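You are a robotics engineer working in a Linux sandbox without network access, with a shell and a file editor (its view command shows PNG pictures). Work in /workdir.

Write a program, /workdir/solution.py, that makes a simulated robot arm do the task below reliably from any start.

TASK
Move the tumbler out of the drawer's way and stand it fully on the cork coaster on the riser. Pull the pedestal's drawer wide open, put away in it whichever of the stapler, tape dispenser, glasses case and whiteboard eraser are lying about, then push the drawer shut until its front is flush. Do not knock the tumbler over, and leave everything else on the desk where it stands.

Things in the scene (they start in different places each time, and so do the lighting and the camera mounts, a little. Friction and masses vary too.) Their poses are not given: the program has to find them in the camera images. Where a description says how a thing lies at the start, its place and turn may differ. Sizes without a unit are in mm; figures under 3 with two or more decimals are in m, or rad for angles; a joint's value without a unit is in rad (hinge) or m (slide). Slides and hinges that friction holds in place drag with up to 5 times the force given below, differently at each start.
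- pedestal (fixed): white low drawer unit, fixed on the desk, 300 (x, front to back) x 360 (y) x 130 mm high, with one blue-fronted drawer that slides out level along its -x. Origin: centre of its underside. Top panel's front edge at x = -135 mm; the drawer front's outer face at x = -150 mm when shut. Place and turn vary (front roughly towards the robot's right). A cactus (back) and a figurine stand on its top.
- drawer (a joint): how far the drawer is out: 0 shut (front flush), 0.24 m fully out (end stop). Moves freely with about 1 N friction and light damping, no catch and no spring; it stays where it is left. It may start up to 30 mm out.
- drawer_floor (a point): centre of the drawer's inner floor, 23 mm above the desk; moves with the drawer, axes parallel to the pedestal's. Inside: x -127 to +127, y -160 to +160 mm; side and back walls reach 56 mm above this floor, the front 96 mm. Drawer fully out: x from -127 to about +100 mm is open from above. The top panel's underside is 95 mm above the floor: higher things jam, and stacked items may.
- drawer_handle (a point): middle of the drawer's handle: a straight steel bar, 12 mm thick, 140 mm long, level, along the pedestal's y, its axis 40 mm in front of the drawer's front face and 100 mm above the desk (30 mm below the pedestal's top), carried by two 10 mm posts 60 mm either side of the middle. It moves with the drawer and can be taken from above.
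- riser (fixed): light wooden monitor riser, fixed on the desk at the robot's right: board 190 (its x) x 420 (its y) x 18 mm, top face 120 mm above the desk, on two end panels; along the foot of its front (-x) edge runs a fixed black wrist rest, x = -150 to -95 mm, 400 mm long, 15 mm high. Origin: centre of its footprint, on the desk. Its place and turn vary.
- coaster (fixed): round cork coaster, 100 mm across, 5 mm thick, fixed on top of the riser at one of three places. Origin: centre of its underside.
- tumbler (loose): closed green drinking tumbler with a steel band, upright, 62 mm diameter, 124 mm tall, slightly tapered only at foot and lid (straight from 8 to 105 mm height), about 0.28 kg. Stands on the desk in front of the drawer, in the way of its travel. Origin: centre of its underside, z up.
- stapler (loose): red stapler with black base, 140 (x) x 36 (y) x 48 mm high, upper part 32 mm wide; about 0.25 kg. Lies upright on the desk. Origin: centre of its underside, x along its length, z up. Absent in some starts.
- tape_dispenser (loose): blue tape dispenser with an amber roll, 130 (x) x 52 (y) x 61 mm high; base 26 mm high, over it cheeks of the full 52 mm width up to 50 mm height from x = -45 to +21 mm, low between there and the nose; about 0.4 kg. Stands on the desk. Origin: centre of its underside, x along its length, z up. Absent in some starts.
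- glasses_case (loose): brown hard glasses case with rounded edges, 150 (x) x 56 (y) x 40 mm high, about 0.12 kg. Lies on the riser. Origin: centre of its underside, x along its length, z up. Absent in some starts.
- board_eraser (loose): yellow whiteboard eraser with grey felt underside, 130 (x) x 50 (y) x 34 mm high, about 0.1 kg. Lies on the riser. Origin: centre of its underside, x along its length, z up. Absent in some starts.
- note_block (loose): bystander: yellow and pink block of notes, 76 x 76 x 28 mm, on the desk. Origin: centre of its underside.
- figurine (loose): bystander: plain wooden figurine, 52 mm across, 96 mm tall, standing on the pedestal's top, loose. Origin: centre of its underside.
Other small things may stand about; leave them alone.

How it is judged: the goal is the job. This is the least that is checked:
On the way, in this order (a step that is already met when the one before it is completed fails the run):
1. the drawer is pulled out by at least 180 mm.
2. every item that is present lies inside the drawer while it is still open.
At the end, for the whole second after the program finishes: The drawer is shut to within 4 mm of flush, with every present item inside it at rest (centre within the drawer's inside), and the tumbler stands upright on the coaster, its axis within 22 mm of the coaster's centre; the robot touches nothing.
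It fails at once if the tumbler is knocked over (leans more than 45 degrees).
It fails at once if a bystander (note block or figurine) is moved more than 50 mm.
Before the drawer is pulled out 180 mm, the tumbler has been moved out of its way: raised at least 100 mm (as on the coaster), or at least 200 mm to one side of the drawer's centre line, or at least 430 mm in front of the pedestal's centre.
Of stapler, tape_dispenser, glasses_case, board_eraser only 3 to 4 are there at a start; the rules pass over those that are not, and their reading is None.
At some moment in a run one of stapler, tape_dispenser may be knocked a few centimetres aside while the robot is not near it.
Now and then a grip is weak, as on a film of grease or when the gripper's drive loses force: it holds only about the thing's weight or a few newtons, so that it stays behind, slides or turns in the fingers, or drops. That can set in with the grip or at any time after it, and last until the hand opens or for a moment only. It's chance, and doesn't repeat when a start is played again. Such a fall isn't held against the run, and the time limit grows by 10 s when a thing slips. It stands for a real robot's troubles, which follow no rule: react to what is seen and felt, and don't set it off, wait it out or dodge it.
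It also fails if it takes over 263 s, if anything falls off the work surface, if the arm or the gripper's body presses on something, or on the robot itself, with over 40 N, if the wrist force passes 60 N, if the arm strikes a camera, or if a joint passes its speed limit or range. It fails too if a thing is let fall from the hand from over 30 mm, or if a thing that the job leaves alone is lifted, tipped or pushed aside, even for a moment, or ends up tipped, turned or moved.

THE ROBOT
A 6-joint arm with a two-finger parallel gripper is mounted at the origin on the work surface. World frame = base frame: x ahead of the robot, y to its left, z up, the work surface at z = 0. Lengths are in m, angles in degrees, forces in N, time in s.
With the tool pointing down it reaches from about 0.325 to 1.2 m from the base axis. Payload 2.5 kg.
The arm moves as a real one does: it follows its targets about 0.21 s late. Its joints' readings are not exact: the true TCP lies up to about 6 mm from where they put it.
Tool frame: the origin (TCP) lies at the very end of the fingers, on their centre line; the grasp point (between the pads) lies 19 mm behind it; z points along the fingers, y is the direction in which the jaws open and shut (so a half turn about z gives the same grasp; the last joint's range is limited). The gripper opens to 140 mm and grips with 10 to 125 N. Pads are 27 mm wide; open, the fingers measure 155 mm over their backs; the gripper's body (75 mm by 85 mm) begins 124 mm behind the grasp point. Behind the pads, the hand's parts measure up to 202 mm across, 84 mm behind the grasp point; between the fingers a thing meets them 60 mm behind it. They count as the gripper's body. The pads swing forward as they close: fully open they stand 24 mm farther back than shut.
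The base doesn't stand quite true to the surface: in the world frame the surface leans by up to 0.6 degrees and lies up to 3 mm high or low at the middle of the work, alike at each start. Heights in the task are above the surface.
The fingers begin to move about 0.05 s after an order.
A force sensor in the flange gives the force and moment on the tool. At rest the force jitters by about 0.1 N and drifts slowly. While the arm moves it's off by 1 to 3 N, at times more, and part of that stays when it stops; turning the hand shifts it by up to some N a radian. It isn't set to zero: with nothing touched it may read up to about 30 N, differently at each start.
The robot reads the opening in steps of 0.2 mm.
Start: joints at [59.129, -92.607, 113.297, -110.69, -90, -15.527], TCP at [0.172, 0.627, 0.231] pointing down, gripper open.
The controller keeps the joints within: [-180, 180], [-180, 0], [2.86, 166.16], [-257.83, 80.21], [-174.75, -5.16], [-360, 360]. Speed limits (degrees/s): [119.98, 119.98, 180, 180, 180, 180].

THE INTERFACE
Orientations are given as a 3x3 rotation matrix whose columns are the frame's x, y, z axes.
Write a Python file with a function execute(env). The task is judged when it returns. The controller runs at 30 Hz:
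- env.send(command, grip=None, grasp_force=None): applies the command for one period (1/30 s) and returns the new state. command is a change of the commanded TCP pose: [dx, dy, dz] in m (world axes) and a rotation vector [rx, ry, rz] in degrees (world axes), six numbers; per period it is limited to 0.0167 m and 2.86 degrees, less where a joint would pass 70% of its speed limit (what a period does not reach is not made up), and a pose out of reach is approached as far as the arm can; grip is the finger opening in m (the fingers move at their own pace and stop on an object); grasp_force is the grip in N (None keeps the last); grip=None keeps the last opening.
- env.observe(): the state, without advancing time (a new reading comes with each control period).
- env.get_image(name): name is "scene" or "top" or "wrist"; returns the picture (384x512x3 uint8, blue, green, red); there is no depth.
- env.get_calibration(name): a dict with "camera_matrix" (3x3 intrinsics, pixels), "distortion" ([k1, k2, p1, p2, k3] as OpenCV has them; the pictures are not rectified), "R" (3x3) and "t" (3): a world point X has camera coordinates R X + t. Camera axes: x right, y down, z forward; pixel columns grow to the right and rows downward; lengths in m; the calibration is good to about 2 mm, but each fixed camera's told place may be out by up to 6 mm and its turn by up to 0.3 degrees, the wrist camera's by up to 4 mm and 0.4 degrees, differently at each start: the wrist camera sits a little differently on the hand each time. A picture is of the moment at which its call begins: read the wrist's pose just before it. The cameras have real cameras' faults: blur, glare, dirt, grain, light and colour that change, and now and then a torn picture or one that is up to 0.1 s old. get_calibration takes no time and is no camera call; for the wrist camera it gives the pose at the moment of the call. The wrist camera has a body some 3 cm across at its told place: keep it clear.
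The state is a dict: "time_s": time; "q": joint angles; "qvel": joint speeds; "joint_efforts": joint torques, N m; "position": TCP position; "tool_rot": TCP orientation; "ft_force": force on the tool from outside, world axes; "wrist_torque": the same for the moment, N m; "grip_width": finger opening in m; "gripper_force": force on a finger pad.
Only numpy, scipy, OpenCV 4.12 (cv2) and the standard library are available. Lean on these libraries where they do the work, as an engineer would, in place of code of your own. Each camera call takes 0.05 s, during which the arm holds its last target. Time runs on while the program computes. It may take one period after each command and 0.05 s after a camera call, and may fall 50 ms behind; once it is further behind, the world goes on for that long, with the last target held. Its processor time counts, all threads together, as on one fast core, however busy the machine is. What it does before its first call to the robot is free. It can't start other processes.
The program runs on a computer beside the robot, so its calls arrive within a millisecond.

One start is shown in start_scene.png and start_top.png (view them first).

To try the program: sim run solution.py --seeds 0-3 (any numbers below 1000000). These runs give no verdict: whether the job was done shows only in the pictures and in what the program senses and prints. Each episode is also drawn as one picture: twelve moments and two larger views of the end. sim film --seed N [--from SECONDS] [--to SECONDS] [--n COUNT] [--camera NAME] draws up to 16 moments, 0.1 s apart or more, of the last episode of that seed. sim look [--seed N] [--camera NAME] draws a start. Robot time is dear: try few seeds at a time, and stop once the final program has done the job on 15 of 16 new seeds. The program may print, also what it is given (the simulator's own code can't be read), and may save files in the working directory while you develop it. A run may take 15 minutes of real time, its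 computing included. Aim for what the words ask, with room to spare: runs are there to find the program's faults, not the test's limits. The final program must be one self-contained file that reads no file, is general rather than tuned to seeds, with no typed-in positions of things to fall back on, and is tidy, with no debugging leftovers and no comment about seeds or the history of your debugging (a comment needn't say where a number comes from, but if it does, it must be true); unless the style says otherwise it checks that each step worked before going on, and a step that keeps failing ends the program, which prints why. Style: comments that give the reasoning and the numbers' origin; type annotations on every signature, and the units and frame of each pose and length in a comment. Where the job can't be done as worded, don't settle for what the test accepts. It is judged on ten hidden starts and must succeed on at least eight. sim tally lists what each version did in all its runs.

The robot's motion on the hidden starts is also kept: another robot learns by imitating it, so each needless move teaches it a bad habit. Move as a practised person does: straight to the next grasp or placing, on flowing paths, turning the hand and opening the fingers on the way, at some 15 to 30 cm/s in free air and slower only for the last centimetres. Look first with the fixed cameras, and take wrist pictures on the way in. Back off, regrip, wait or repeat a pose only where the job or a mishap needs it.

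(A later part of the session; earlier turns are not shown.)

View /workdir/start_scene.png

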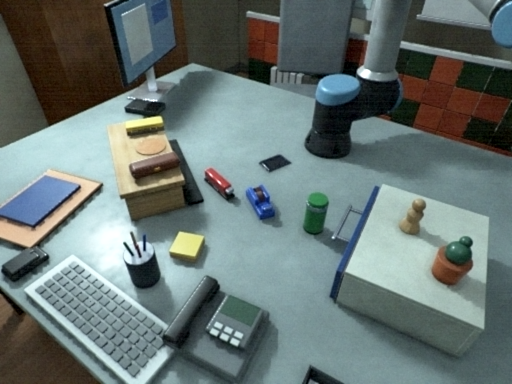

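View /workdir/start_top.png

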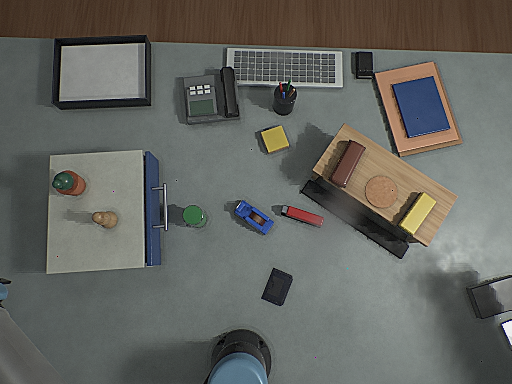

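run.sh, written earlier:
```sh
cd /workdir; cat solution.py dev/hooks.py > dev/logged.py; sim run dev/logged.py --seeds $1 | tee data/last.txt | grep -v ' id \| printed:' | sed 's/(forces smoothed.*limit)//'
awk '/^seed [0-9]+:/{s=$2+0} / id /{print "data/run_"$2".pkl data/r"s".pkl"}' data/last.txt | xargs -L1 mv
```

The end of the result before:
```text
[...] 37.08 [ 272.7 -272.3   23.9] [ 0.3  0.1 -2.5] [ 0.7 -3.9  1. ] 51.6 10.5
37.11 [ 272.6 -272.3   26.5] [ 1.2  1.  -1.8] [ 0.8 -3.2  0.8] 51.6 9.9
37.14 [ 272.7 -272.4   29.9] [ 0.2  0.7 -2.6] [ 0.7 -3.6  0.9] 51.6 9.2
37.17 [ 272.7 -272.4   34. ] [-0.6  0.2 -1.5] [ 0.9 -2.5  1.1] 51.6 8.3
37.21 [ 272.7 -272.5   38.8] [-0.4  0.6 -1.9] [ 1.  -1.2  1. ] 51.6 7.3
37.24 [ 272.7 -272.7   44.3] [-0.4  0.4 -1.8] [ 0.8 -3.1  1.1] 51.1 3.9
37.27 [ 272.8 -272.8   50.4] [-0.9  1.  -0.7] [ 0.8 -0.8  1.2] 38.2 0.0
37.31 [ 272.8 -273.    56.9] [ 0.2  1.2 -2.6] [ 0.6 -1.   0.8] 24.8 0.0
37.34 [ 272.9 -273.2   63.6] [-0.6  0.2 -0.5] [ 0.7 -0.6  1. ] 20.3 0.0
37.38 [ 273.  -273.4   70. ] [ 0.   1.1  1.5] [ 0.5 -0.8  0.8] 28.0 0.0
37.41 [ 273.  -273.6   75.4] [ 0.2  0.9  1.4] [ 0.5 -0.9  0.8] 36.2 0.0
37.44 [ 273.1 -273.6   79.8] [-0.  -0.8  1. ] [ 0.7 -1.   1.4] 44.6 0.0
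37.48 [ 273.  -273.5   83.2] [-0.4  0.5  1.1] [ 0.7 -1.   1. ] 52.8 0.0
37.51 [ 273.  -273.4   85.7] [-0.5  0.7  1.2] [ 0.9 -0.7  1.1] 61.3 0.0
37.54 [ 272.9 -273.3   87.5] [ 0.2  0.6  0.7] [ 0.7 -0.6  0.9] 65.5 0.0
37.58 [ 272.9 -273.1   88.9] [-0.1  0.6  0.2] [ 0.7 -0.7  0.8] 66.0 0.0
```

```bash
cd /workdir; cat > dev/tail.py <<'E'
# ---------------------------------------------------------------- the robot

PERIOD = 1 / 30             # s, the controller's
RAMP = 14                   # periods over which a move gains or sheds its speed
FAST, CARRY, NEAR = 0.28, 0.25, 0.14  # m/s: empty, laden, and while closing in on something
CREEP = 0.014               # m/s into a contact: the arm is stiff, and takes 0.1 s to stop
TURN_RATE = np.radians(62)  # rad/s: with the base's swing, within 70% of the last joint's limit
INNER_REACH = 0.335         # m from the base axis: the task's 0.325 and a margin
TOUCH, BUMP = 5.0, 18.0     # N of sudden force, above the sensor's 3 N: a contact, and a collision
GRIP = 18.0                 # N: ample for 0.4 kg, yet a thing slides before the wrist is overloaded


class Robot:
    """Flowing moves, the fingers and the cameras.

    Moves are queued as changes of pose per period. Each starts to gain speed as the
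    one before it slows down, which rounds the corner between them.
    """

    def __init__(self, env: Any) -> None:
        self.env = env
        self.state = env.observe()
        self.sent = self.pose  # the pose last commanded
        self.goal = self.pose  # the pose at the end of the queue
        self.queue = np.zeros((0, 4))
        self.last_ramp = RAMP
        self.rest_force = np.array(self.state["ft_force"], float)
        self.jolt = np.zeros(3)  # world axes: the force on the tool, less the sensor's drift
        self.opening = self.width
        self.held_width: float | None = None
        self.weak_for = 0        # periods for which the pads have been short of their force
        self.faltered = False    # whether they ever were in this grip, so that the load may have slid
        self.may_stop: Callable[[], bool] = lambda: False  # whether a weak grip can be renewed here
        self.camera_errors = [np.zeros(3), np.zeros(3)]    # top and scene: seen less true position

    @property
    def position(self) -> Array:
        """Measured position of the TCP."""
        return np.linalg.solve(TO_BASE, np.append(self.state["position"], 1.0))[:3]

    @property
    def pose(self) -> Array:
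        """Measured pose of the hand."""
        tool_x = np.asarray(self.state["tool_rot"])[:, 0]
        return np.append(self.position, math.atan2(tool_x[1], tool_x[0]))

    @property
    def width(self) -> float:
        """Measured finger opening."""
        return self.state["grip_width"]

    @property
    def holding(self) -> bool:
        """Whether the thing last gripped still keeps the fingers apart."""
        return self.held_width is not None and self.width > self.held_width - 0.008

    def move(self, pose: Array, speed: float, ramp: int = RAMP, at_once: bool = False) -> None:
        """Queue a straight move to a pose; `at_once` lays it over the moves under way."""
        change = pose - self.goal
        seconds = max(np.linalg.norm(change[:3]) / speed, abs(change[3]) / TURN_RATE)
        if seconds < 1e-4:
            return
        profile = np.convolve(np.ones(math.ceil(seconds / PERIOD)), np.hanning(ramp + 2)[1:-1])
        first = 0 if at_once else max(0, len(self.queue) - min(ramp, self.last_ramp) + 1)
        self.queue = np.pad(self.queue, ((0, max(0, first + profile.size - len(self.queue))), (0, 0)))
        self.queue[first:first + profile.size] += np.outer(profile / profile.sum(), change)
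        self.goal, self.last_ramp = pose.copy(), ramp

    def steer(self, pose: Array) -> None:
        """Bend the moves under way so that they end at this pose."""
        self.move(pose, NEAR, ramp=8, at_once=True)

    def step(self) -> None:
        """Send one period of the queue and read the sensors."""
        self.queue = self.queue[1:]
        target = self.goal - self.queue.sum(axis=0)
        target[:2] *= max(1.0, INNER_REACH / np.linalg.norm(target[:2]))  # bend round the base
        # Stay inside the controller's limits per period, as it drops whatever exceeds them.
        change = target - self.sent
        change /= max(1.0, np.linalg.norm(change[:3]) / 0.0135, abs(change[3]) / 0.045)
        self.sent += change
        self.state = self.env.send([*TO_BASE[:3, :3] @ change[:3], 0.0, 0.0, np.degrees(change[3])],
                                   grip=self.opening, grasp_force=GRIP)
        self.jolt = np.asarray(self.state["ft_force"]) - self.rest_force
        self.rest_force += 0.06 * self.jolt  # follows the drift in about half a second
        weak = self.holding and self.state["gripper_force"] < 0.75 * GRIP
        self.weak_for = self.weak_for + 1 if weak else 0
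        self.faltered |= weak

    def run(self, until: Callable[[], bool] = lambda: False) -> bool:
        """Follow the queue until the arm has arrived, or until a condition holds (then True)."""
        settling = 0
        while not until():
            if not len(self.queue):
                settling += 1
                if settling > 15 or np.linalg.norm(self.position - self.sent[:3]) < 0.0015:
                    return False
            self.step()
            if self.held_width is not None and not self.holding:
                self.brake()
                raise Mishap("it slipped out of the fingers")
            if self.weak_for >= 3 and self.may_stop():
                raise Mishap("the grip went weak")
            if np.linalg.norm(self.jolt) > BUMP and not until():
                self.brake()
                raise Mishap("the hand bumped into something")
        return True

    def halt(self) -> None:
        """Drop the queued moves; the arm's own lag smooths the stop."""
        self.queue, self.goal = self.queue[:0], self.sent.copy()

    def brake(self) -> None:
        """Stop short: take the target, which runs ahead, back to the arm, and ease any contact."""
        self.halt()
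        self.goal[:3] = self.position + 0.0004 * self.jolt / max(np.linalg.norm(self.jolt), TOUCH)
        for _ in range(3):
            self.step()

    def set_fingers(self, opening: float) -> None:
        """Drive the fingers to an opening and wait until they get there or stall."""
        self.opening, widths = opening, []
        while len(widths) < 40 and abs(self.width - opening) > 0.002:
            self.step()
            widths.append(self.width)
            if len(widths) > 3 and np.ptp(widths[-3:]) < 0.0005:
                break
        self.rest_force = np.array(self.state["ft_force"], float)

    def grip(self, width: float) -> None:
        """Close on something that should be `width` across."""
        self.set_fingers(0.0)
        if abs(self.width - width) > 0.018:  # a thing taken for upright may be lying on its side
            raise Mishap(f"the fingers closed to {self.width * 1000:.0f} mm, not {width * 1000:.0f} mm")
        self.held_width, self.faltered = self.width, False

    def release(self, opening: float) -> None:
        """Let go, opening the fingers this far."""
        self.held_width = None
        self.set_fingers(opening)

    def fixed_views(self, frames: int = 1) -> list[View]:
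        """Top and scene views; the median of several frames removes tears and grain."""
        views = []
        for name, error in zip(("top", "scene"), self.camera_errors):
            images = [self.env.get_image(name) for _ in range(frames)]
            image = np.median(images, axis=0).astype(np.uint8) if frames > 1 else images[0]
            views.append(View(image, self.env.get_calibration(name), error))
        return views

    def wrist_view(self, load: Thing | None = None) -> View:
        """A wrist view, less what the hand and its load (pose in the hand's frame) cover."""
        self.state = self.env.observe()
        pose, calibration = self.pose, self.env.get_calibration("wrist")
        view = View(self.env.get_image("wrist"), calibration)
        for side in (-1, 1):  # pad and links, sized to cover them in the pictures
            finger = shifted(pose, y=side * (self.width / 2 + 0.004))
            view.hide(to_world(finger, box(0.022, 0.008, 0.003, 0.07)))
            view.hide(np.vstack([to_world(shifted(finger, y=side * 0.014), box(0.024, 0.034, 0.075, 0.09)),
                                 to_world(shifted(pose, y=side * 0.04), box(0.03, 0.07, 0.15, 0.17))]))
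        view.hide(to_world(pose, box(0.03, 0.085, 0.14, 0.17)))
        if load:
            view.hide(to_world(shifted(pose, *load.pose), load.kind.hull))
        return view


# ---------------------------------------------------------------- the desk

# The drawer, from the task's figures, in the frame of its blue front: x runs into the pedestal.
HANDLE_X, HANDLE_Z, BAR = -0.0475, 0.100, 0.012  # the bar's axis and its thickness
FLOOR_X, FLOOR_Z = 0.1345, 0.023  # centre of the inner floor
INSIDE = (0.254, 0.320, 0.095)    # the floor's length and width, and the height over it
PANEL_X = 0.150                   # centre of the top panel when the drawer is shut
FULL_PULL = 0.232                 # 8 mm short of the end stop, so that the pull never strikes it
WIDE_OPEN = 0.200                 # an item that allows less than this is moved aside first
LEAST_PULL = 0.186                # the task's 180 mm and a margin
HANDLE_OPENING = 0.038            # centres a finger in the 34 mm between bar and front
HEADROOM = 0.030                  # kept over and beside things in passing; covers the rounded corners
ROW_GAP, LEAST_GAP = 0.021, 0.012  # between items in the drawer: a 7.5 mm finger and room to open it


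class Desk:
    """What is where, and what follows from that for the hand."""

    def __init__(self, views: Sequence[View]) -> None:
        """Find everything in the top and scene views."""
        self.first_views = views
        # The riser is sought all over the desk's right half and the pedestal all over its left.
        self.riser = self.need(RISER, np.array([0.55, -0.35, 0.0]), 0.35)
        self.riser.pose = facing(self.riser.pose, math.atan2(self.riser.pose[1], self.riser.pose[0]))
        self.front = self.need(FRONT, np.array([0.55, 0.3, 0.0]), 0.35)
        # The pedestal hides most of the front from the scene camera, so the top view settles it.
        self.front.pose = facing(fit(views[:1], self.front, 0.02)[0], np.pi / 2)
        self.out = 0.015  # how far the drawer is out: the middle of its starting range, until measured
        self.out = self.drawer_out(views[0], self.front.pose)
        self.tumbler = self.need(TUMBLER, shifted(self.front.pose, -0.16), 0.2,
                                 lambda points: np.abs(to_local(self.front.pose, points)[:, 1]) < 0.17)
        self.notes = locate(views, NOTES, np.array([0.6, 0.0, 0.0]), 0.35, self.on_desk)[0]
        for view in views:
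            view.hide(corners(solid(self.notes)))  # in warm light its pink half looks like the stapler
        board = at_height(self.riser.pose, RISER.size[2])
        finds = [locate(views, kind, np.array([0.5, -0.1, 0.0]), 0.42, self.on_desk) for kind in (STAPLER, TAPE)]
        finds += [locate(views, kind, board, 0.2, self.on_riser) for kind in (CASE, ERASER)]
        self.items = [thing for thing, rating in finds if rating > thing.kind.faintest]  # still lying about
        self.stored: list[Thing] = []  # in the drawer
        self.askew: list[Thing] = []   # those of the stored that are not where the hand laid them
        self.coaster = self.find_coaster(board)
        self.clutter = self.map_clutter()

    # Seeing.

    def need(self, kind: Kind, centre: Array, radius: float, allowed: Region | None = None) -> Thing:
        """Locate a thing that has to be there."""
        thing, rating = locate(self.first_views, kind, centre, radius, allowed)
        if rating < kind.faintest:
            raise Mishap(f"the {kind.name} is not to be seen")
        return thing

    def find_coaster(self, board: Array) -> Thing:
        """Find the coaster on the riser, given the pose of the board's top."""
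        xs, ys = (np.arange(-s, s, 0.004) for s in np.subtract(RISER.size[:2], COASTER.size[0]) / 2)
        centres = to_world(board, list(product(xs, ys, [0.0])))
        votes = np.zeros(len(centres))
        # Each camera sees the riser a little displaced; an item on it tells by how much.
        mark = next((item for item in self.items[::-1] if item.pose[2] > 0), self.riser)
        for view in self.first_views:
            error = fit([view], mark)[0][:3] - mark.pose[:3]
            for item in self.items:
                view.hide(to_world(item.pose, item.kind.hull) + error)
            votes += rim_votes(view, COASTER, centres + error)
        if votes.max() < 0.6:
            raise Mishap("the coaster is not to be seen")
        return Thing(COASTER, np.append(centres[np.argmax(votes)], 0.0))

    def map_clutter(self) -> Array:
        """Mask of the edges in the first top view that may belong to things the task does not name."""
        top = self.first_views[0]
        shade = cv2.GaussianBlur(top.log.mean(axis=2), (0, 0), 1.2)
        edges = (cv2.morphologyEx(shade, cv2.MORPH_GRADIENT, np.ones((3, 3))) > 0.12).astype(np.uint8)
        for known in map(solid, (self.tumbler, *self.items)):
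            # Their shadows reach about as far as they are high.
            cv2.fillConvexPoly(edges, top.cover(corners(known._replace(radius=known.radius + 0.04))), 0)
        return edges

    def drawer_out(self, view: View, front: Array) -> float:
        """How far the drawer is out, from the top panel's edge and the front's pose in the same view."""
        panel = fit([view], Thing(PANEL, shifted(front, PANEL_X + self.out)), 0.02)[0]
        return float(to_local(front, to_world(panel, (-PANEL.size[0] / 2, 0, 0)))[0] - FRONT.size[0] / 2)

    def note_drawer(self, view: View, seen: Array) -> None:
        """Take in the front's pose as seen in a view; only its travel along the slide counts."""
        inward = to_local(self.front.pose, seen[:3])[0]
        self.front.pose = shifted(self.front.pose, inward)
        self.out -= inward
        if self.out < 0.05:  # so narrow a gap is measured within the picture, free of the camera's errors
            self.out = self.drawer_out(view, seen)

    def note_knocks(self, views: Sequence[View], items: Iterable[Thing]) -> bool:
        """Look for items close to where they were; returns whether one has moved."""
        moved = False
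        for item in items:
            found, rating = locate(views, item.kind, item.pose, 0.08)
            # Up to 9 mm may be the cameras' disagreement.
            if rating > 1.5 * item.kind.faintest and displacement(item, found.pose) > 0.009:
                item.pose, moved = facing(found.pose, item.pose[3]), True
                if item in self.stored and item not in self.askew:
                    self.askew.append(item)
        return moved

    def find_fallen(self, views: Sequence[View], thing: Thing, near: Array) -> None:
        """Find a thing anew about a point, on whatever it has come to rest and whichever way up."""
        for view, other in product(views, (self.tumbler, self.notes, self.front)):
            if other is not thing:
                view.hide(to_world(other.pose, other.kind.hull))
        finds = [locate(views, thing.kind, at_height(near, level), 0.25, region) for level, region in self.levels()]
        best = max(finds, key=lambda find: find[1])[0]
        if thing is not self.tumbler:
            # It may lie on its side, or on top of something; that has to fit clearly better.
            for kind, lift in product((thing.kind, *rolled(thing.kind)), (0.0, 0.02, 0.04)):
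                found, rating = judge(views, Thing(kind, shifted(best.pose, z=lift)), together=True)
                finds.append((found, rating if kind is thing.kind and not lift else 0.85 * rating))
            best = max(finds[3:], key=lambda find: find[1])[0]
        if max(rating for _, rating in finds) < thing.kind.faintest / 2:
            raise Mishap(f"the {thing.kind.name} is not to be seen")
        thing.kind, thing.pose = best.kind, best.pose

    # Regions.

    def on_riser(self, points: Array) -> Array:
        """Which points lie over the riser's board."""
        return np.all(np.abs(to_local(self.riser.pose, points)[:, :2]) < np.divide(RISER.size[:2], 2), axis=1)

    def in_drawer(self, points: Array) -> Array:
        """Which points lie over the drawer's floor."""
        floor = shifted(self.front.pose, FLOOR_X)
        return np.all(np.abs(to_local(floor, points)[:, :2]) < np.divide(INSIDE[:2], 2), axis=1)

    def on_desk(self, points: Array) -> Array:
        """Which points lie over the open desk."""
        x, y, _ = to_local(self.front.pose, points).T
        return ~self.on_riser(points) & ((x < -0.02) | (np.abs(y) > 0.19))

    def levels(self) -> list[tuple[float, Region]]:
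        """Height and extent of each surface that a thing may rest on."""
        return [(0.0, self.on_desk), (RISER.size[2], self.on_riser), (FLOOR_Z, self.in_drawer)]

    def is_bare(self, there: Solid) -> bool:
        """Whether the desk under a solid, and a finger's room about it, was free of unnamed things."""
        footprint = self.first_views[0].cover(corners(there._replace(high=0.0, radius=there.radius + 0.02)))
        return cv2.countNonZero(cv2.fillConvexPoly(np.zeros_like(self.clutter), footprint, 1) & self.clutter) < 5

    def is_inside(self, item: Thing) -> bool:
        """Whether an item lies wholly within the drawer and low enough for it to shut."""
        return bool(self.in_drawer(to_world(item.pose, 0.95 * item.kind.hull)).all()
                    and solid(item).high < FLOOR_Z + INSIDE[2] - 0.015)

    # Room to move.

    def front_at(self, out: float) -> Array:
        """Pose of the drawer's front when the drawer is `out`."""
        return shifted(self.front.pose, self.out - out)

    def drawer_face(self, out: float) -> list[Solid]:
        """The front and the handle when the drawer is `out`."""
        front = self.front_at(out)
        return [solid(Thing(FRONT, front)),
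                block(shifted(front, HANDLE_X / 2), BAR - HANDLE_X, 0.14, HANDLE_Z - BAR / 2, HANDLE_Z + BAR / 2)]

    def standing(self, but: Sequence[Thing | None] = ()) -> list[Solid]:
        """The riser with its wrist rest, and the loose things but for some."""
        loose = [thing for thing in (self.tumbler, self.notes, *self.items, *self.stored) if thing not in but]
        return [solid(self.riser), block(shifted(self.riser.pose, -0.1225), 0.055, 0.4, 0.0, 0.015),
                *map(solid, loose)]

    def obstacles(self, but: Thing | None = None, out: float | None = None) -> list[Solid]:
        """All that the hand must miss, with the drawer as it is or `out`."""
        out = self.out if out is None else out
        panel = shifted(self.front_at(0.0), PANEL_X)
        walls = [block(shifted(self.front_at(out), FLOOR_X, side * (INSIDE[1] / 2 + 0.004)),
                       INSIDE[0], 0.008, 0.0, FLOOR_Z + 0.056) for side in (-1, 1)]
        # The figurine and the cactus are not located: the top counts as full but for its front strip.
        ornaments = block(shifted(panel, 0.025), PANEL.size[0] - 0.05, PANEL.size[1], 0.0, 0.245)
        return [*self.standing([but]), *self.drawer_face(out), *walls, solid(Thing(PANEL, panel)), ornaments]

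    def grasp(self, thing: Thing) -> tuple[Array, float]:
        """Pose of the hand that takes a thing, and the opening to come down with."""
        width = thing.kind.size[1]
        if thing is self.tumbler:
            # As deep as may be: the lid stays 15 mm short of the hand, which begins 79 mm behind
            # the TCP. The jaws open along the handle unless a neighbour is in the way of that.
            options = [np.append(thing.pose[:3] + (0.0, 0.0, 0.06), self.front.pose[3] + np.radians(angle))
                       for angle in sorted(range(-90, 90, 15), key=abs)]
            enough = 0.03
        else:
            # Across the middle, which is best against turning, unless there is no room there. Beside
            # a tall item the fingertips stay over the 15 mm wrist rest; a low one needs a deeper grip.
            middle = shifted(facing(thing.pose, self.front.pose[3]), z=0.019 if thing.kind.size[2] > 0.045 else 0.009)
            options = [shifted(middle, x, z=z) for z in (0.0, 0.011) for x in (0.0, -0.015, 0.015, -0.035, 0.035)]
            enough = 0.012
        obstacles = self.obstacles(thing)
        rooms = np.array([clearance(hand(pose, width), obstacles) for pose in options])
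        best = np.argmax(np.minimum(rooms, enough))
        if rooms[best] < 0.002:
            raise Mishap(f"there is no room for the fingers beside the {thing.kind.name}")
        # The room is shared evenly between the inside and the outside of each finger.
        return options[best], width + float(np.clip(rooms[best], 0.01, 0.04))

    def free_pull(self, items: Sequence[Thing]) -> float:
        """How far the drawer can come out with 12 mm to spare, leaving room to take these items."""
        keep_off = self.standing(but=[*self.items, *self.stored])
        for item in items:
            keep_off += [solid(item), *hand(item.pose, item.kind.size[1] + 0.02)[:2]]
        keep_off = [s for s in keep_off if s.low < FRONT.size[2]]
        standing = self.standing()
        for out in np.arange(FULL_PULL, 0.0, -0.004):
            pulling = hand(handle_grasp(self.front_at(out)), HANDLE_OPENING)
            if min(clearance(self.drawer_face(out), keep_off), clearance(pulling, standing)) > 0.012:
                return float(out)
        return 0.0

    def landing(self, thing: Thing, pose: Array) -> float | None:
        """Height of the surface under a thing held at `pose`, if there is room to set it down there."""
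        for level, region in self.levels():
            below = Thing(thing.kind, at_height(pose, level))
            parts = [solid(below), *hand(below.pose, thing.kind.size[1] + 0.015)]
            if (region(corners(parts[0])).all() and (level > 0 or self.is_bare(parts[0]))
                    and clearance(parts, [s for s in self.obstacles(thing) if s.high > level]) > 0.006):
                return level
        return None

    def parking_place(self, item: Thing) -> Array:
        """The pose nearest to an item in which it is on bare desk and clear of the open drawer."""
        obstacles = self.obstacles(item, FULL_PULL)
        front = self.front_at(FULL_PULL)
        steps = np.arange(-0.45, 0.451, 0.015)
        for dx, dy in sorted(product(steps, steps), key=lambda step: math.hypot(*step)):
            pose = item.pose + (dx, dy, 0.0, 0.0)
            if math.hypot(*pose[:2]) > INNER_REACH + 0.03 and to_local(front, pose[:3])[0] < -0.05:
                parts = [solid(Thing(item.kind, pose)), *hand(shifted(pose, z=0.019), item.kind.size[1] + 0.02)[:3]]
                if clearance(parts, obstacles) > 0.015 and self.is_bare(parts[0]):
                    return pose
        raise StepFailed(f"the {item.kind.name} blocks the drawer and there is no room to set it aside")

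    def share_drawer(self, first: Thing) -> tuple[float, float]:
        """Share the drawer's free lanes among the items to come, so that the least gap is largest.

        Returns that gap, and the y (front's frame) at which the lane for `first` begins.
        """
        taken = sorted((y.min(), y.max()) for y in
                       (to_local(self.front.pose, corners(solid(item)))[:, 1] for item in self.stored))
        lows, highs = np.reshape([-INSIDE[1] / 2, *np.ravel(taken), INSIDE[1] / 2], (-1, 2)).T
        widths = [first.kind.size[1], *(item.kind.size[1] for item in self.items if item is not first)]
        options = []
        for lanes in product(range(len(lows)), repeat=len(widths)):
            count = np.bincount(lanes, minlength=len(lows))
            gaps = (highs - lows - np.bincount(lanes, widths, len(lows))) / (count + 1)
            options.append((gaps[count > 0].min(), lows[lanes[0]]))
        return max(options)

    def drawer_place(self, item: Thing) -> tuple[Array, float]:
        """Pose for an item in the drawer, lengthwise in a row from the far side, and the gap beside it."""
        length, width, _ = item.kind.size
        gap, low = self.share_drawer(item)
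        gap = float(np.clip(gap, LEAST_GAP, ROW_GAP))
        # 35 mm behind the front, or midway between front and top panel if that is nearer.
        x = FRONT.size[0] / 2 + min(self.out / 2, length / 2 + 0.035)
        pose = shifted(self.front.pose, x, low + gap + width / 2, FLOOR_Z)
        if clearance([solid(Thing(item.kind, pose))], self.obstacles(item)) < LEAST_GAP - 0.002:
            raise StepFailed(f"there is no room left in the drawer for the {item.kind.name}")
        return pose, gap


def handle_grasp(front: Array) -> Array:
    """Pose of the hand that takes the handle from above, jaws across the bar, given the front's pose."""
    return shifted(front, HANDLE_X, z=HANDLE_Z - 0.017, yaw=-np.pi / 2)


# ---------------------------------------------------------------- the job

TRIES = 5


class Job:
    """The steps of the task. Each checks its result and raises Mishap if it needs repeating."""

    def __init__(self, env: Any) -> None:
        self.robot = Robot(env)
        self.load: Thing | None = None  # what is in the hand, its pose in the hand's frame
        self.taken_at = np.zeros(4)     # pose of the hand as it gripped the load
        self.desk: Desk

    def run(self) -> None:
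        """Do the whole task."""
        self.attempt("look over the desk", self.survey)
        desk = self.desk
        self.attempt("stand the tumbler on the coaster", self.move_tumbler, desk.tumbler)
        self.attempt("open the drawer", self.open_drawer, desk.front)
        while desk.items:
            # Items on the desk come first, so that the others are not carried over them.
            item = min(desk.items, key=lambda t: (t.pose[2], np.linalg.norm(t.pose[:2] - self.robot.goal[:2])))
            if desk.askew and desk.share_drawer(item)[0] < LEAST_GAP:
                item = desk.askew.pop()  # it takes up the others' room: lay it straight first
                desk.stored.remove(item)
                desk.items.append(item)
            self.attempt(f"put away the {item.kind.name}", partial(self.put_away, item), item)
        self.attempt("shut the drawer", self.shut_drawer, desk.front)
        self.robot.run()

    def attempt(self, what: str, step: Callable[[], None], thing: Thing | None = None) -> None:
        """Do a step; after a mishap, recover the thing it handles and do it again."""
        for tried in range(TRIES):
            try:
                if tried and thing:
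                    self.recover(thing)
                return step()
            except Mishap as mishap:
                print(f"While trying to {what}: {mishap}.")
                self.robot.halt()
        raise StepFailed(f"could not {what} in {TRIES} tries")

    # The steps.

    def survey(self) -> None:
        """Find everything with the fixed cameras."""
        self.desk = Desk(self.robot.fixed_views(3))
        print("To put away:", ", ".join(item.kind.name for item in self.desk.items))

    def move_tumbler(self) -> None:
        """Carry the tumbler to the coaster."""
        robot, desk, tumbler = self.robot, self.desk, self.desk.tumbler

        def place() -> Array:
            """The top of the coaster, with the hand already turned for the handle."""
            return np.append(desk.coaster.pose[:3] + (0, 0, COASTER.size[2]), handle_grasp(desk.front.pose)[3])

        if not self.load:
            seen_first = Thing(TUMBLER, tumbler.pose)
            view = self.reach_for(tumbler)
            robot.opening = 0.0
            if not np.any(robot.camera_errors):
                self.align_cameras(view, seen_first)
            self.take(tumbler)
        self.close_in(self.holding_at(place()), 0.07, tumbler)
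        with suppress(Mishap):  # in glare the cork may not show; the fixed cameras' figure will then do
            desk.coaster.pose = self.sight(desk.coaster, frames=3)[0]
        robot.steer(self.holding_at(place()))
        self.set_down(tumbler, place()[2], 0.012)
        if np.linalg.norm(tumbler.pose[:2] - desk.coaster.pose[:2]) > (COASTER.size[0] - TUMBLER.size[0]) / 2:
            raise Mishap("it does not stand fully on the coaster")

    def open_drawer(self) -> None:
        """Clear the drawer's way and pull it as far out as there is room for."""
        robot, desk = self.robot, self.desk
        if desk.free_pull([]) < LEAST_PULL:
            raise StepFailed("something that must stay where it is blocks the drawer")
        for item in desk.items:
            if desk.free_pull([item]) < min(WIDE_OPEN, desk.free_pull([])):
                self.attempt(f"move the {item.kind.name} aside", partial(self.park, item), item)
        self.take_handle()
        out = desk.free_pull(desk.items)
        if out < LEAST_PULL:
            raise Mishap("an item has got into its way")
        desk.front.pose, desk.out = desk.front_at(out), out
        robot.move(handle_grasp(desk.front.pose), 0.17)
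        robot.run()
        self.leave_handle()
        if desk.out < max(out - 0.015, LEAST_PULL - 0.003):
            raise Mishap(f"it came out by only {desk.out * 1000:.0f} mm")

    def park(self, item: Thing) -> None:
        """Set an item down out of the drawer's way."""
        place = self.desk.parking_place(item)
        self.pick(item)
        self.close_in(self.holding_at(facing(place, self.robot.goal[3])), 0.035, item)
        self.set_down(item, 0.0, 0.007)

    def put_away(self, item: Thing) -> None:
        """Lay an item in the drawer, unless it has fallen into a good place there."""
        robot, desk = self.robot, self.desk
        if self.load or not desk.is_inside(item) or not self.leaves_room(item):
            self.pick(item)
            place, gap = desk.drawer_place(item)
            self.close_in(self.holding_at(place), 0.1, item)
            # A knock may yet have moved a neighbour to where a finger is about to come down.
            nearby = [other for other in desk.stored if np.linalg.norm(other.pose[:2] - place[:2]) < 0.11]
            if nearby and desk.note_knocks([robot.wrist_view(self.load)], nearby):
                robot.brake()
                desk.note_knocks([robot.wrist_view(self.load), *robot.fixed_views()], desk.stored)
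                place, gap = desk.drawer_place(item)
                self.close_in(self.holding_at(place), 0.07, item)
            self.set_down(item, FLOOR_Z, (gap - 0.007) / 2)
            if not desk.is_inside(item):
                raise Mishap("it does not lie inside the drawer")
        desk.items.remove(item)
        desk.stored.append(item)

    def shut_drawer(self) -> None:
        """Push the drawer in until it is felt to stop, and see that no gap is left."""
        robot, desk = self.robot, self.desk
        self.take_handle()
        inward = turn(desk.front.pose[3])[:, 0]
        robot.move(handle_grasp(desk.front_at(0.008)), 0.16)
        robot.move(handle_grasp(desk.front_at(-0.012)), CREEP, ramp=6)
        robot.run(lambda: -robot.jolt @ inward > 10.0)  # twice the most that the slide drags
        robot.brake()
        desk.front.pose = shifted(desk.front.pose, to_local(desk.front.pose, robot.position)[0] - HANDLE_X)
        desk.out = 0.0
        self.leave_handle()
        if desk.out > 0.0035:
            raise Mishap(f"it is still {desk.out * 1000:.0f} mm out")

    def leaves_room(self, item: Thing) -> bool:
        """Whether the other items fit in the drawer if this one stays as it lies."""
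        trial = copy.copy(self.desk)
        trial.items = [other for other in trial.items if other is not item]
        trial.stored = [*trial.stored, item]
        return not trial.items or trial.share_drawer(trial.items[0])[0] >= LEAST_GAP

    # Looking on the way.

    def sight(self, thing: Thing, radius: float = 0.0, frames: int = 5) -> tuple[Array, View]:
        """A thing's pose by the wrist camera, sought within `radius`, and the view that gave it.

        Pictures are taken without stopping until two agree, which a torn or late one does not.
        """
        poses = []
        for _ in range(frames):
            view = self.robot.wrist_view(self.load)
            pose, share = fit([view], thing, 0.015)
            if radius and share < 0.8:
                rough = Thing(thing.kind, facing(search(view, thing.kind, thing.pose, radius, None), thing.pose[3]))
                pose, share = max((pose, share), fit([view], rough, 0.015), key=lambda result: result[1])
            if share > 0.45 and contrast(view, Thing(thing.kind, pose)) > thing.kind.faintest / 2:
                if any(np.linalg.norm(pose[:2] - other[:2]) < 0.004 for other in poses):
                    return pose, view
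                poses.append(pose)
            self.robot.step()
            self.robot.step()
        raise Mishap(f"the {thing.kind.name} is not where it should be")

    def align_cameras(self, view: View, tumbler_at_first: Thing) -> None:
        """Bring the fixed cameras into line with a wrist view from over the tumbler."""
        desk = self.desk
        self.robot.camera_errors = [fit([first], tumbler_at_first)[0][:3] - desk.tumbler.pose[:3]
                                    for first in desk.first_views]
        for thing in (desk.riser, desk.coaster, desk.notes, *desk.items):
            thing.pose[:2] += desk.tumbler.pose[:2] - tumbler_at_first.pose[:2]
        desk.front.pose[:3] -= self.robot.camera_errors[0]
        # From here both ends of the drawer's front show, which they do not from over the handle.
        pose, share = fit([view], desk.front, 0.015)
        if share > 0.6:
            desk.front.pose = pose

    def watch_for_knocks(self, items: Sequence[Thing]) -> None:
        """Check on items with the fixed cameras; done while the arm waits for the fingers anyway."""
        items = [item for item in items if item.pose[2] < RISER.size[2]]
        if items:
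            self.desk.note_knocks(self.robot.fixed_views(), items)

    # Moves that the steps share.

    def travel(self, target: Array, but: Thing | None = None) -> None:
        """Queue the lowest straight crossing to over the pose `target`, ending no lower than it."""
        robot, start = self.robot, self.robot.goal
        obstacles = self.desk.obstacles(but)
        shares = np.linspace(0, 1, 2 + int(np.linalg.norm(target[:2] - start[:2]) / 0.03))
        needs = np.zeros(len(shares))  # least height of the TCP at each share of the way
        for i, share in enumerate(shares):
            pose = at_height(start + share * (target - start), 0.0)
            parts = hand(pose, robot.width if self.load else 0.1)[:3]
            if self.load:
                parts.append(solid(Thing(self.load.kind, shifted(pose, *self.load.pose))))
            needs[i] = max((b.high + HEADROOM - a.low for a, b in product(parts, obstacles)
                            if side_gap(a, b) < HEADROOM), default=0.0)
        needs[0], needs[-1] = max(needs[0], start[2]), max(needs[-1], target[2])
        # Of the sloping lines that clear all of these, take the one that is lowest on average.
        firsts = np.linspace(needs[0], needs.max(), 12)
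        lasts = np.max((needs[1:] - firsts[:, None] * (1 - shares[1:])) / shares[1:], axis=1)
        best = np.argmin(np.where(lasts < needs.max() + 0.005, firsts + lasts, np.inf))
        speed = CARRY if self.load else FAST
        robot.move(at_height(start, firsts[best]), speed)
        robot.move(at_height(target, lasts[best]), speed)

    def close_in(self, target: Array, height: float, but: Thing | None = None,
                 opening: float | None = None) -> None:
        """Cross to `height` over the pose `target`, setting the fingers on the way, and start down.

        Returns as the crossing ends, which is the time for pictures: the camera then
        moves along its line of sight, so a late picture hardly shifts what lies below.
        """
        robot, leaving = self.robot, self.robot.goal[2]
        self.travel(shifted(target, z=height), but)
        robot.move(shifted(target, z=height), FAST)
        robot.move(target, NEAR)
        if opening is not None:
            # Not before the fingers are up and clear of what they last let go of.
            robot.run(lambda: robot.position[2] > leaving - 0.015)
            robot.opening = opening
        robot.run(lambda: np.linalg.norm(robot.position[:2] - target[:2]) < 0.01
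                  and abs(robot.sent[3] - target[3]) < 0.01 and robot.position[2] < target[2] + height + 0.02)

    def reach_for(self, thing: Thing) -> View:
        """Bring the open fingers down about a thing; returns the wrist view that guided them."""
        robot = self.robot
        planned, opening = self.desk.grasp(thing)
        self.close_in(planned, solid(thing).high + 0.11 - planned[2], opening=opening)
        expected = Thing(thing.kind, thing.pose)
        thing.pose, view = self.sight(thing, 0.07)
        if thing is self.desk.tumbler:
            thing.pose[3] = expected.pose[3]  # it is round
            grasp = np.append(thing.pose[:2], planned[2:])
        else:
            grasp, robot.opening = self.desk.grasp(thing)
        if displacement(expected, thing.pose) > 0.018:  # too far to make up on the way down
            robot.halt()
            self.close_in(grasp, robot.goal[2] - grasp[2])
        robot.steer(grasp)
        robot.run()
        return view

    def pick(self, item: Thing) -> None:
        """Take an item, unless it is in the hand already."""
        if not self.load:
            self.reach_for(item)
            self.robot.opening = 0.0
            self.watch_for_knocks(self.desk.stored)
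            self.take(item)

    def take(self, thing: Thing) -> None:
        """Close on the thing between the fingers and start to lift it."""
        robot, desk = self.robot, self.desk
        robot.grip(thing.kind.size[1])
        robot.may_stop = lambda: self.regrip_pose(thing) is not None
        self.taken_at = robot.goal.copy()
        x, _, z = to_local(robot.goal, thing.pose[:3])
        self.load = Thing(thing.kind, np.array([x, 0.0, z, 0.0]))  # the jaws centre and align it
        # One end may lie under the open drawer's handle: then it is drawn out as it leaves the desk.
        short = 0.015 - side_gap(solid(thing), desk.drawer_face(desk.out)[1])
        if short > 0 and thing.pose[2] == 0.0 and thing is not desk.tumbler:
            outward = -turn(desk.front.pose[3])[:2, 0]
            robot.move(robot.goal + (*outward * short, 0.017, 0.0), NEAR, ramp=8)
        # Straight up by the depth of the grip, so that a thing that stays behind is not dragged over.
        robot.move(at_height(robot.goal, max(robot.goal[2] + HEADROOM, solid(thing).high + 0.02)), CARRY)

    def holding_at(self, place: Array) -> Array:
        """Pose of the hand that holds the load 8 mm over the pose `place`, from where it creeps."""
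        return shifted(place, *((0.0, 0.0, 0.008) - self.load.pose[:3]))

    def set_down(self, thing: Thing, level: float, gap: float) -> None:
        """Lower the load onto the surface at height `level`, open by `gap` a side, and see where it is."""
        robot = self.robot
        robot.may_stop = lambda: False
        lowest = shifted(robot.goal, z=-0.014)  # 6 mm past the surface, with the fingertips still clear of it
        if robot.faltered:  # it may hang lower than it was taken
            robot.steer(shifted(robot.goal, z=min(0.025, robot.sent[2] - robot.goal[2])))
        robot.move(lowest, 2 * CREEP if robot.faltered else CREEP, ramp=6)
        robot.run(lambda: robot.jolt[2] > (2 * TOUCH if robot.faltered else TOUCH))
        robot.brake()
        if robot.position[2] > lowest[2] + 0.006 + thing.kind.size[2] / 2:
            raise Mishap("it came down on something")
        thing.pose, self.load = at_height(shifted(robot.goal, *self.load.pose), level), None
        robot.release(thing.kind.size[1] + 2 * gap)
        self.watch_for_knocks([item for item in self.desk.items if item is not thing])
        robot.move(at_height(robot.goal, max(solid(thing).high, FLOOR_Z + TAPE.size[2]) + HEADROOM), FAST)
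        robot.run(lambda: robot.position[2] > lowest[2] + 0.012)
        thing.pose = self.sight(thing)[0]

    def take_handle(self) -> None:
        """Close the fingers about the drawer's handle from above."""
        robot, desk = self.robot, self.desk
        self.close_in(handle_grasp(desk.front.pose), 0.14, opening=HANDLE_OPENING)
        desk.note_drawer(*self.sight(desk.front)[::-1])
        robot.steer(handle_grasp(desk.front.pose))
        robot.run()
        # A millimetre of play: the arm's path is never quite parallel to the slide, and a clamped bar binds.
        robot.set_fingers(BAR + 0.001)
        self.watch_for_knocks(desk.items)

    def leave_handle(self) -> None:
        """Let go of the handle, and measure on the way up how far the drawer is out."""
        robot, desk = self.robot, self.desk
        robot.release(HANDLE_OPENING)
        robot.move(at_height(robot.goal, PANEL.size[2] + HEADROOM), NEAR)
        robot.run(lambda: robot.position[2] > HANDLE_Z - 0.012)
        desk.note_drawer(*self.sight(desk.front)[::-1])

    # After a mishap.

    def regrip_pose(self, thing: Thing) -> Array | None:
        """Pose of the hand, about below it, in which the load can be stood down; None if there is no room."""
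        here = self.robot.sent
        if np.linalg.norm(here[:2] - self.taken_at[:2]) < 0.005:
            return self.taken_at
        level = self.desk.landing(thing, shifted(here, *self.load.pose))
        return None if level is None else at_height(here, level - self.load.pose[2])

    def recover(self, thing: Thing) -> None:
        """Get back to where a step can start again: with a good grip, or knowing where the thing is."""
        robot, desk = self.robot, self.desk
        if robot.holding:
            down = self.regrip_pose(thing) if robot.faltered else None
            if down is None:
                robot.move(shifted(robot.goal, z=HEADROOM), NEAR)
                robot.run()
                self.watch_for_knocks(desk.stored)
                return
            robot.may_stop = lambda: False
            robot.move(down, NEAR, ramp=8)
            if robot.run(lambda: robot.jolt[2] > 2 * TOUCH):
                robot.brake()
            thing.pose, self.load = shifted(down, *self.load.pose), None
            robot.release(robot.width + 0.012)
            robot.move(down, NEAR)
            robot.run()
            self.take(thing)
            return
        self.load = None
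        robot.release(HANDLE_OPENING if thing is desk.front else max(robot.opening, thing.kind.size[1] + 0.012))
        # From this height the wrist camera sees all about, the more so with the fingers spread.
        robot.move(at_height(robot.goal, max(robot.goal[2], 0.28)), FAST)
        robot.run(lambda: robot.position[2] > 0.25)
        robot.opening = 0.11
        robot.run()
        views = [robot.wrist_view(), *robot.fixed_views(3)]
        if thing is desk.front:
            outs = np.arange(0.0, 0.245, 0.005)
            out = max(outs, key=lambda o: contrast(views[0], Thing(FRONT, desk.front_at(o))))
            desk.note_drawer(views[0], fit(views[:1], Thing(FRONT, desk.front_at(out)))[0])
        else:
            desk.note_knocks(views, [item for item in desk.items + desk.stored if item is not thing])
            desk.find_fallen(views, thing, robot.goal)


def execute(env: Any) -> None:
    """Do the task, or stop and say why it cannot be finished."""
    cv2.setNumThreads(1)  # all threads' time is charged, so more of them only cost
    try:
        Job(env).run()
        print("Done.")
    except StepFailed as reason:
        print(f"Stopped: {reason}.")
E
PYTHONPATH=dev python3 - <<'E'
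from ed import Ed
with Ed() as r:
    r.s=r.s[:r.s.index("# ---------------------------------------------------------------- the robot")]+open('dev/tail.py').read()
    r("import math\nfrom dataclasses import dataclass, replace\n","import copy\nimport math\nfrom contextlib import suppress\nfrom dataclasses import dataclass, replace\nfrom functools import partial\n")
    r.between("Units and frames:",'"""\nfrom __f','''Units and frames: lengths in m, angles in rad, forces in N, times in s, unless a
comment says otherwise. Points and poses are in the world frame unless a comment
names another; here that is the robot's base frame with z measured from the desk
(see TO_BASE). A pose is (x, y, z, yaw). For a thing it is the centre of its
underside and the heading of its x axis. For the hand, which always points down, it
is the TCP and the heading of the tool's x axis. The frame of a pose has z up.
''')
    r('''# ---------------------------------------------------------------- geometry
''','''class Mishap(Exception):
    """A thing slipped, was missed or was bumped; worth a fresh look and another try."""


# ---------------------------------------------------------------- geometry

# World to base frame, homogeneous. The base leans alike at each start; by touch, the
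# desk rises 4 mm a metre along x and 9.5 mm a metre along y.
TO_BASE = np.array([[1, 0, 0, 0], [0, 1, 0, 0], [0.004, 0.0095, 1, -0.0025], [0, 0, 0, 1]])

''')
    r('''    def __init__(self, image: Array, calibration: dict[str, Any]) -> None:
''','''    def __init__(self, image: Array, calibration: dict[str, Any], error: ArrayLike = (0, 0, 0)) -> None:
        """`error` is how far from their true places this camera is known to put things."""
''')
    r('''calibration["t"]])
''','''calibration["t"]]) @ TO_BASE
        self.projection[:, 3] += self.projection[:, :3] @ error
''')
    r('''        image = cv2.undistort(image, matrix, np.asarray(calibration["distortion"], float))
''','''        if np.any(calibration["distortion"]):
            image = cv2.undistort(image, matrix, np.asarray(calibration["distortion"], float))
''')
    r('''    def hide(self''','''    def cover(self, points: Array) -> Array:
        """The polygon of pixels that the convex hull of these world points covers."""
        return cv2.convexHull(self.project(points).round().astype(np.int32))

    def hide(self''')
    r("hull = cv2.convexHull(self.project(points).round().astype(np.int32))","hull = self.cover(points)")
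    r('''# Weights that sum''','''def rolled(kind: Kind) -> list[Kind]:
    """A kind as it is when lying on either of its sides."""
    length, width, height = kind.size
    centred = kind.hull - (0, 0, height / 2)
    return [replace(kind, size=(length, height, width),
                    hull=Rotation.from_euler("x", angle).apply(centred) + (0, 0, width / 2))
            for angle in (-np.pi / 2, np.pi / 2)]


def displacement(thing: Thing, pose: Array) -> float:
    """How far the ends of a thing move, at most, if it goes to `pose` either way round."""
    ends = box(thing.kind.size[0], 0.0, 0.0, 0.0)
    moves = to_world(facing(pose, thing.pose[3]), ends) - to_world(thing.pose, ends)
    return float(np.linalg.norm(moves, axis=1).max())


# Weights that sum''')
    r("the share of the outline that has","the share of its unhidden outline that has")
    r('''    return moved(change), np.sum(np.abs(misses(change)[:-3]) < 1.5) / (80 * len(views))''','''    found = Thing(thing.kind, moved(change))
    unhidden = sum(int(sample(view.usable, view.project(to_world(found.pose, outline(view, found)[0]))[None]).sum())
                   for view in views)
    return found.pose, np.sum(np.abs(misses(change)[:-3]) < 1.5) / max(unhidden, 30)''')
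    r('''def judge(views: Sequence[View], thing: Thing) -> tuple[Thing, float]:
    """Fit a candidate in the views that show it; returns it and how clearly the best two do."""
    # Each camera's told pose is a little out, so each rates its own fit.
    fits = [fit([view], thing) for view in views]
''','''def judge(views: Sequence[View], thing: Thing, together: bool = False) -> tuple[Thing, float]:
    """Fit a candidate in the views that show it; returns it and how clearly the best two do.

    Each camera's told pose is a little out, so each rates its own fit. If they must
    fit `together`, the rating also tells whether the candidate's height is right.
    """
    fits = [fit([view], thing) for view in views]
''')
    r('''    return Thing(thing.kind, fit(showing or views, thing)[0]), float(np.mean(sorted(ratings)[-2:]))''','''    pose, share = fit(showing or views, thing)
    return Thing(thing.kind, pose), float(np.mean(sorted(ratings)[-2:]) * (share if together else 1.0))''')
    r("def note_drawer(self, view: View, seen: Array)","def note_drawer(self, seen: Array, view: View)")
    r.s=r.s.replace("self.sight(desk.front)[::-1]","self.sight(desk.front)")
    r("desk.note_drawer(views[0], fit(views[:1], Thing(FRONT, desk.front_at(out)))[0])","desk.note_drawer(fit(views[:1], Thing(FRONT, desk.front_at(out)))[0], views[0])")
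    r('''        desk.front.pose = shifted(desk.front.pose, to_local(desk.front.pose, robot.position)[0] - HANDLE_X)
        desk.out = 0.0
''','''        desk.slide_to(HANDLE_X - to_local(desk.front_at(0.0), robot.position)[0])
''')
    r("        desk.front.pose, desk.out = desk.front_at(out), out\n","        desk.slide_to(out)\n")
    r('''        inward = to_local(self.front.pose, seen[:3])[0]
        self.front.pose = shifted(self.front.pose, inward)
        self.out -= inward
''','''        self.slide_to(-to_local(self.front_at(0.0), seen[:3])[0])
''')
    r('''    def drawer_face(''','''    def slide_to(self, out: float) -> None:
        """Note that the drawer is now `out`."""
        self.front.pose, self.out = self.front_at(out), out

    def drawer_face(''')
s=open('dev/hooks.py').read()
s=s.replace("give_way","brake").replace("    g0=Robot","""    k0=Desk.note_knocks
    def nk(s,v,items):
        b=[Thing(t.kind,t.pose) for t in items]; r=k0(s,v,items)
        for t,o in zip(items,b):
            if t.pose is not o.pose: print('  ',T(),'KNOCK',len(v),t.kind.name,(t.pose-o.pose)*[1e3,1e3,1e3,57.3])
        return r
    Desk.note_knocks=nk
    ff0=Desk.find_fallen
    def ff(s,v,t,n): ff0(s,v,t,n); print('  ',T(),'FOUND',t.kind.name,t.kind.size,t.pose*[1e3,1e3,1e3,57.3])
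    Desk.find_fallen=ff
    g0=Robot""")
open('dev/hooks.py','w').write(s)
t=open('dev/t2.py').read()
i=t.index("    o+=' clr '");j=t.index("\n",i)
t=t[:i]+"    D.slide_to(pull);o+=' open '+' '.join(f'{(D.grasp(i)[1]-i.kind.size[1])*1e3:.0f}' for i in D.items)"+t[j:]
t=t.replace("{r[1]:.2f}');","{r[1]:.2f}'+(str(r[0].pose) if .03<r[1]<.2 and a[1] in (STAPLER,TAPE) else ''));")
open('dev/t2.py','w').write(t)
E
python3 dev/t2.py | cut -d' ' -f1,10-;  bash dev/run.sh 45,16,11
```

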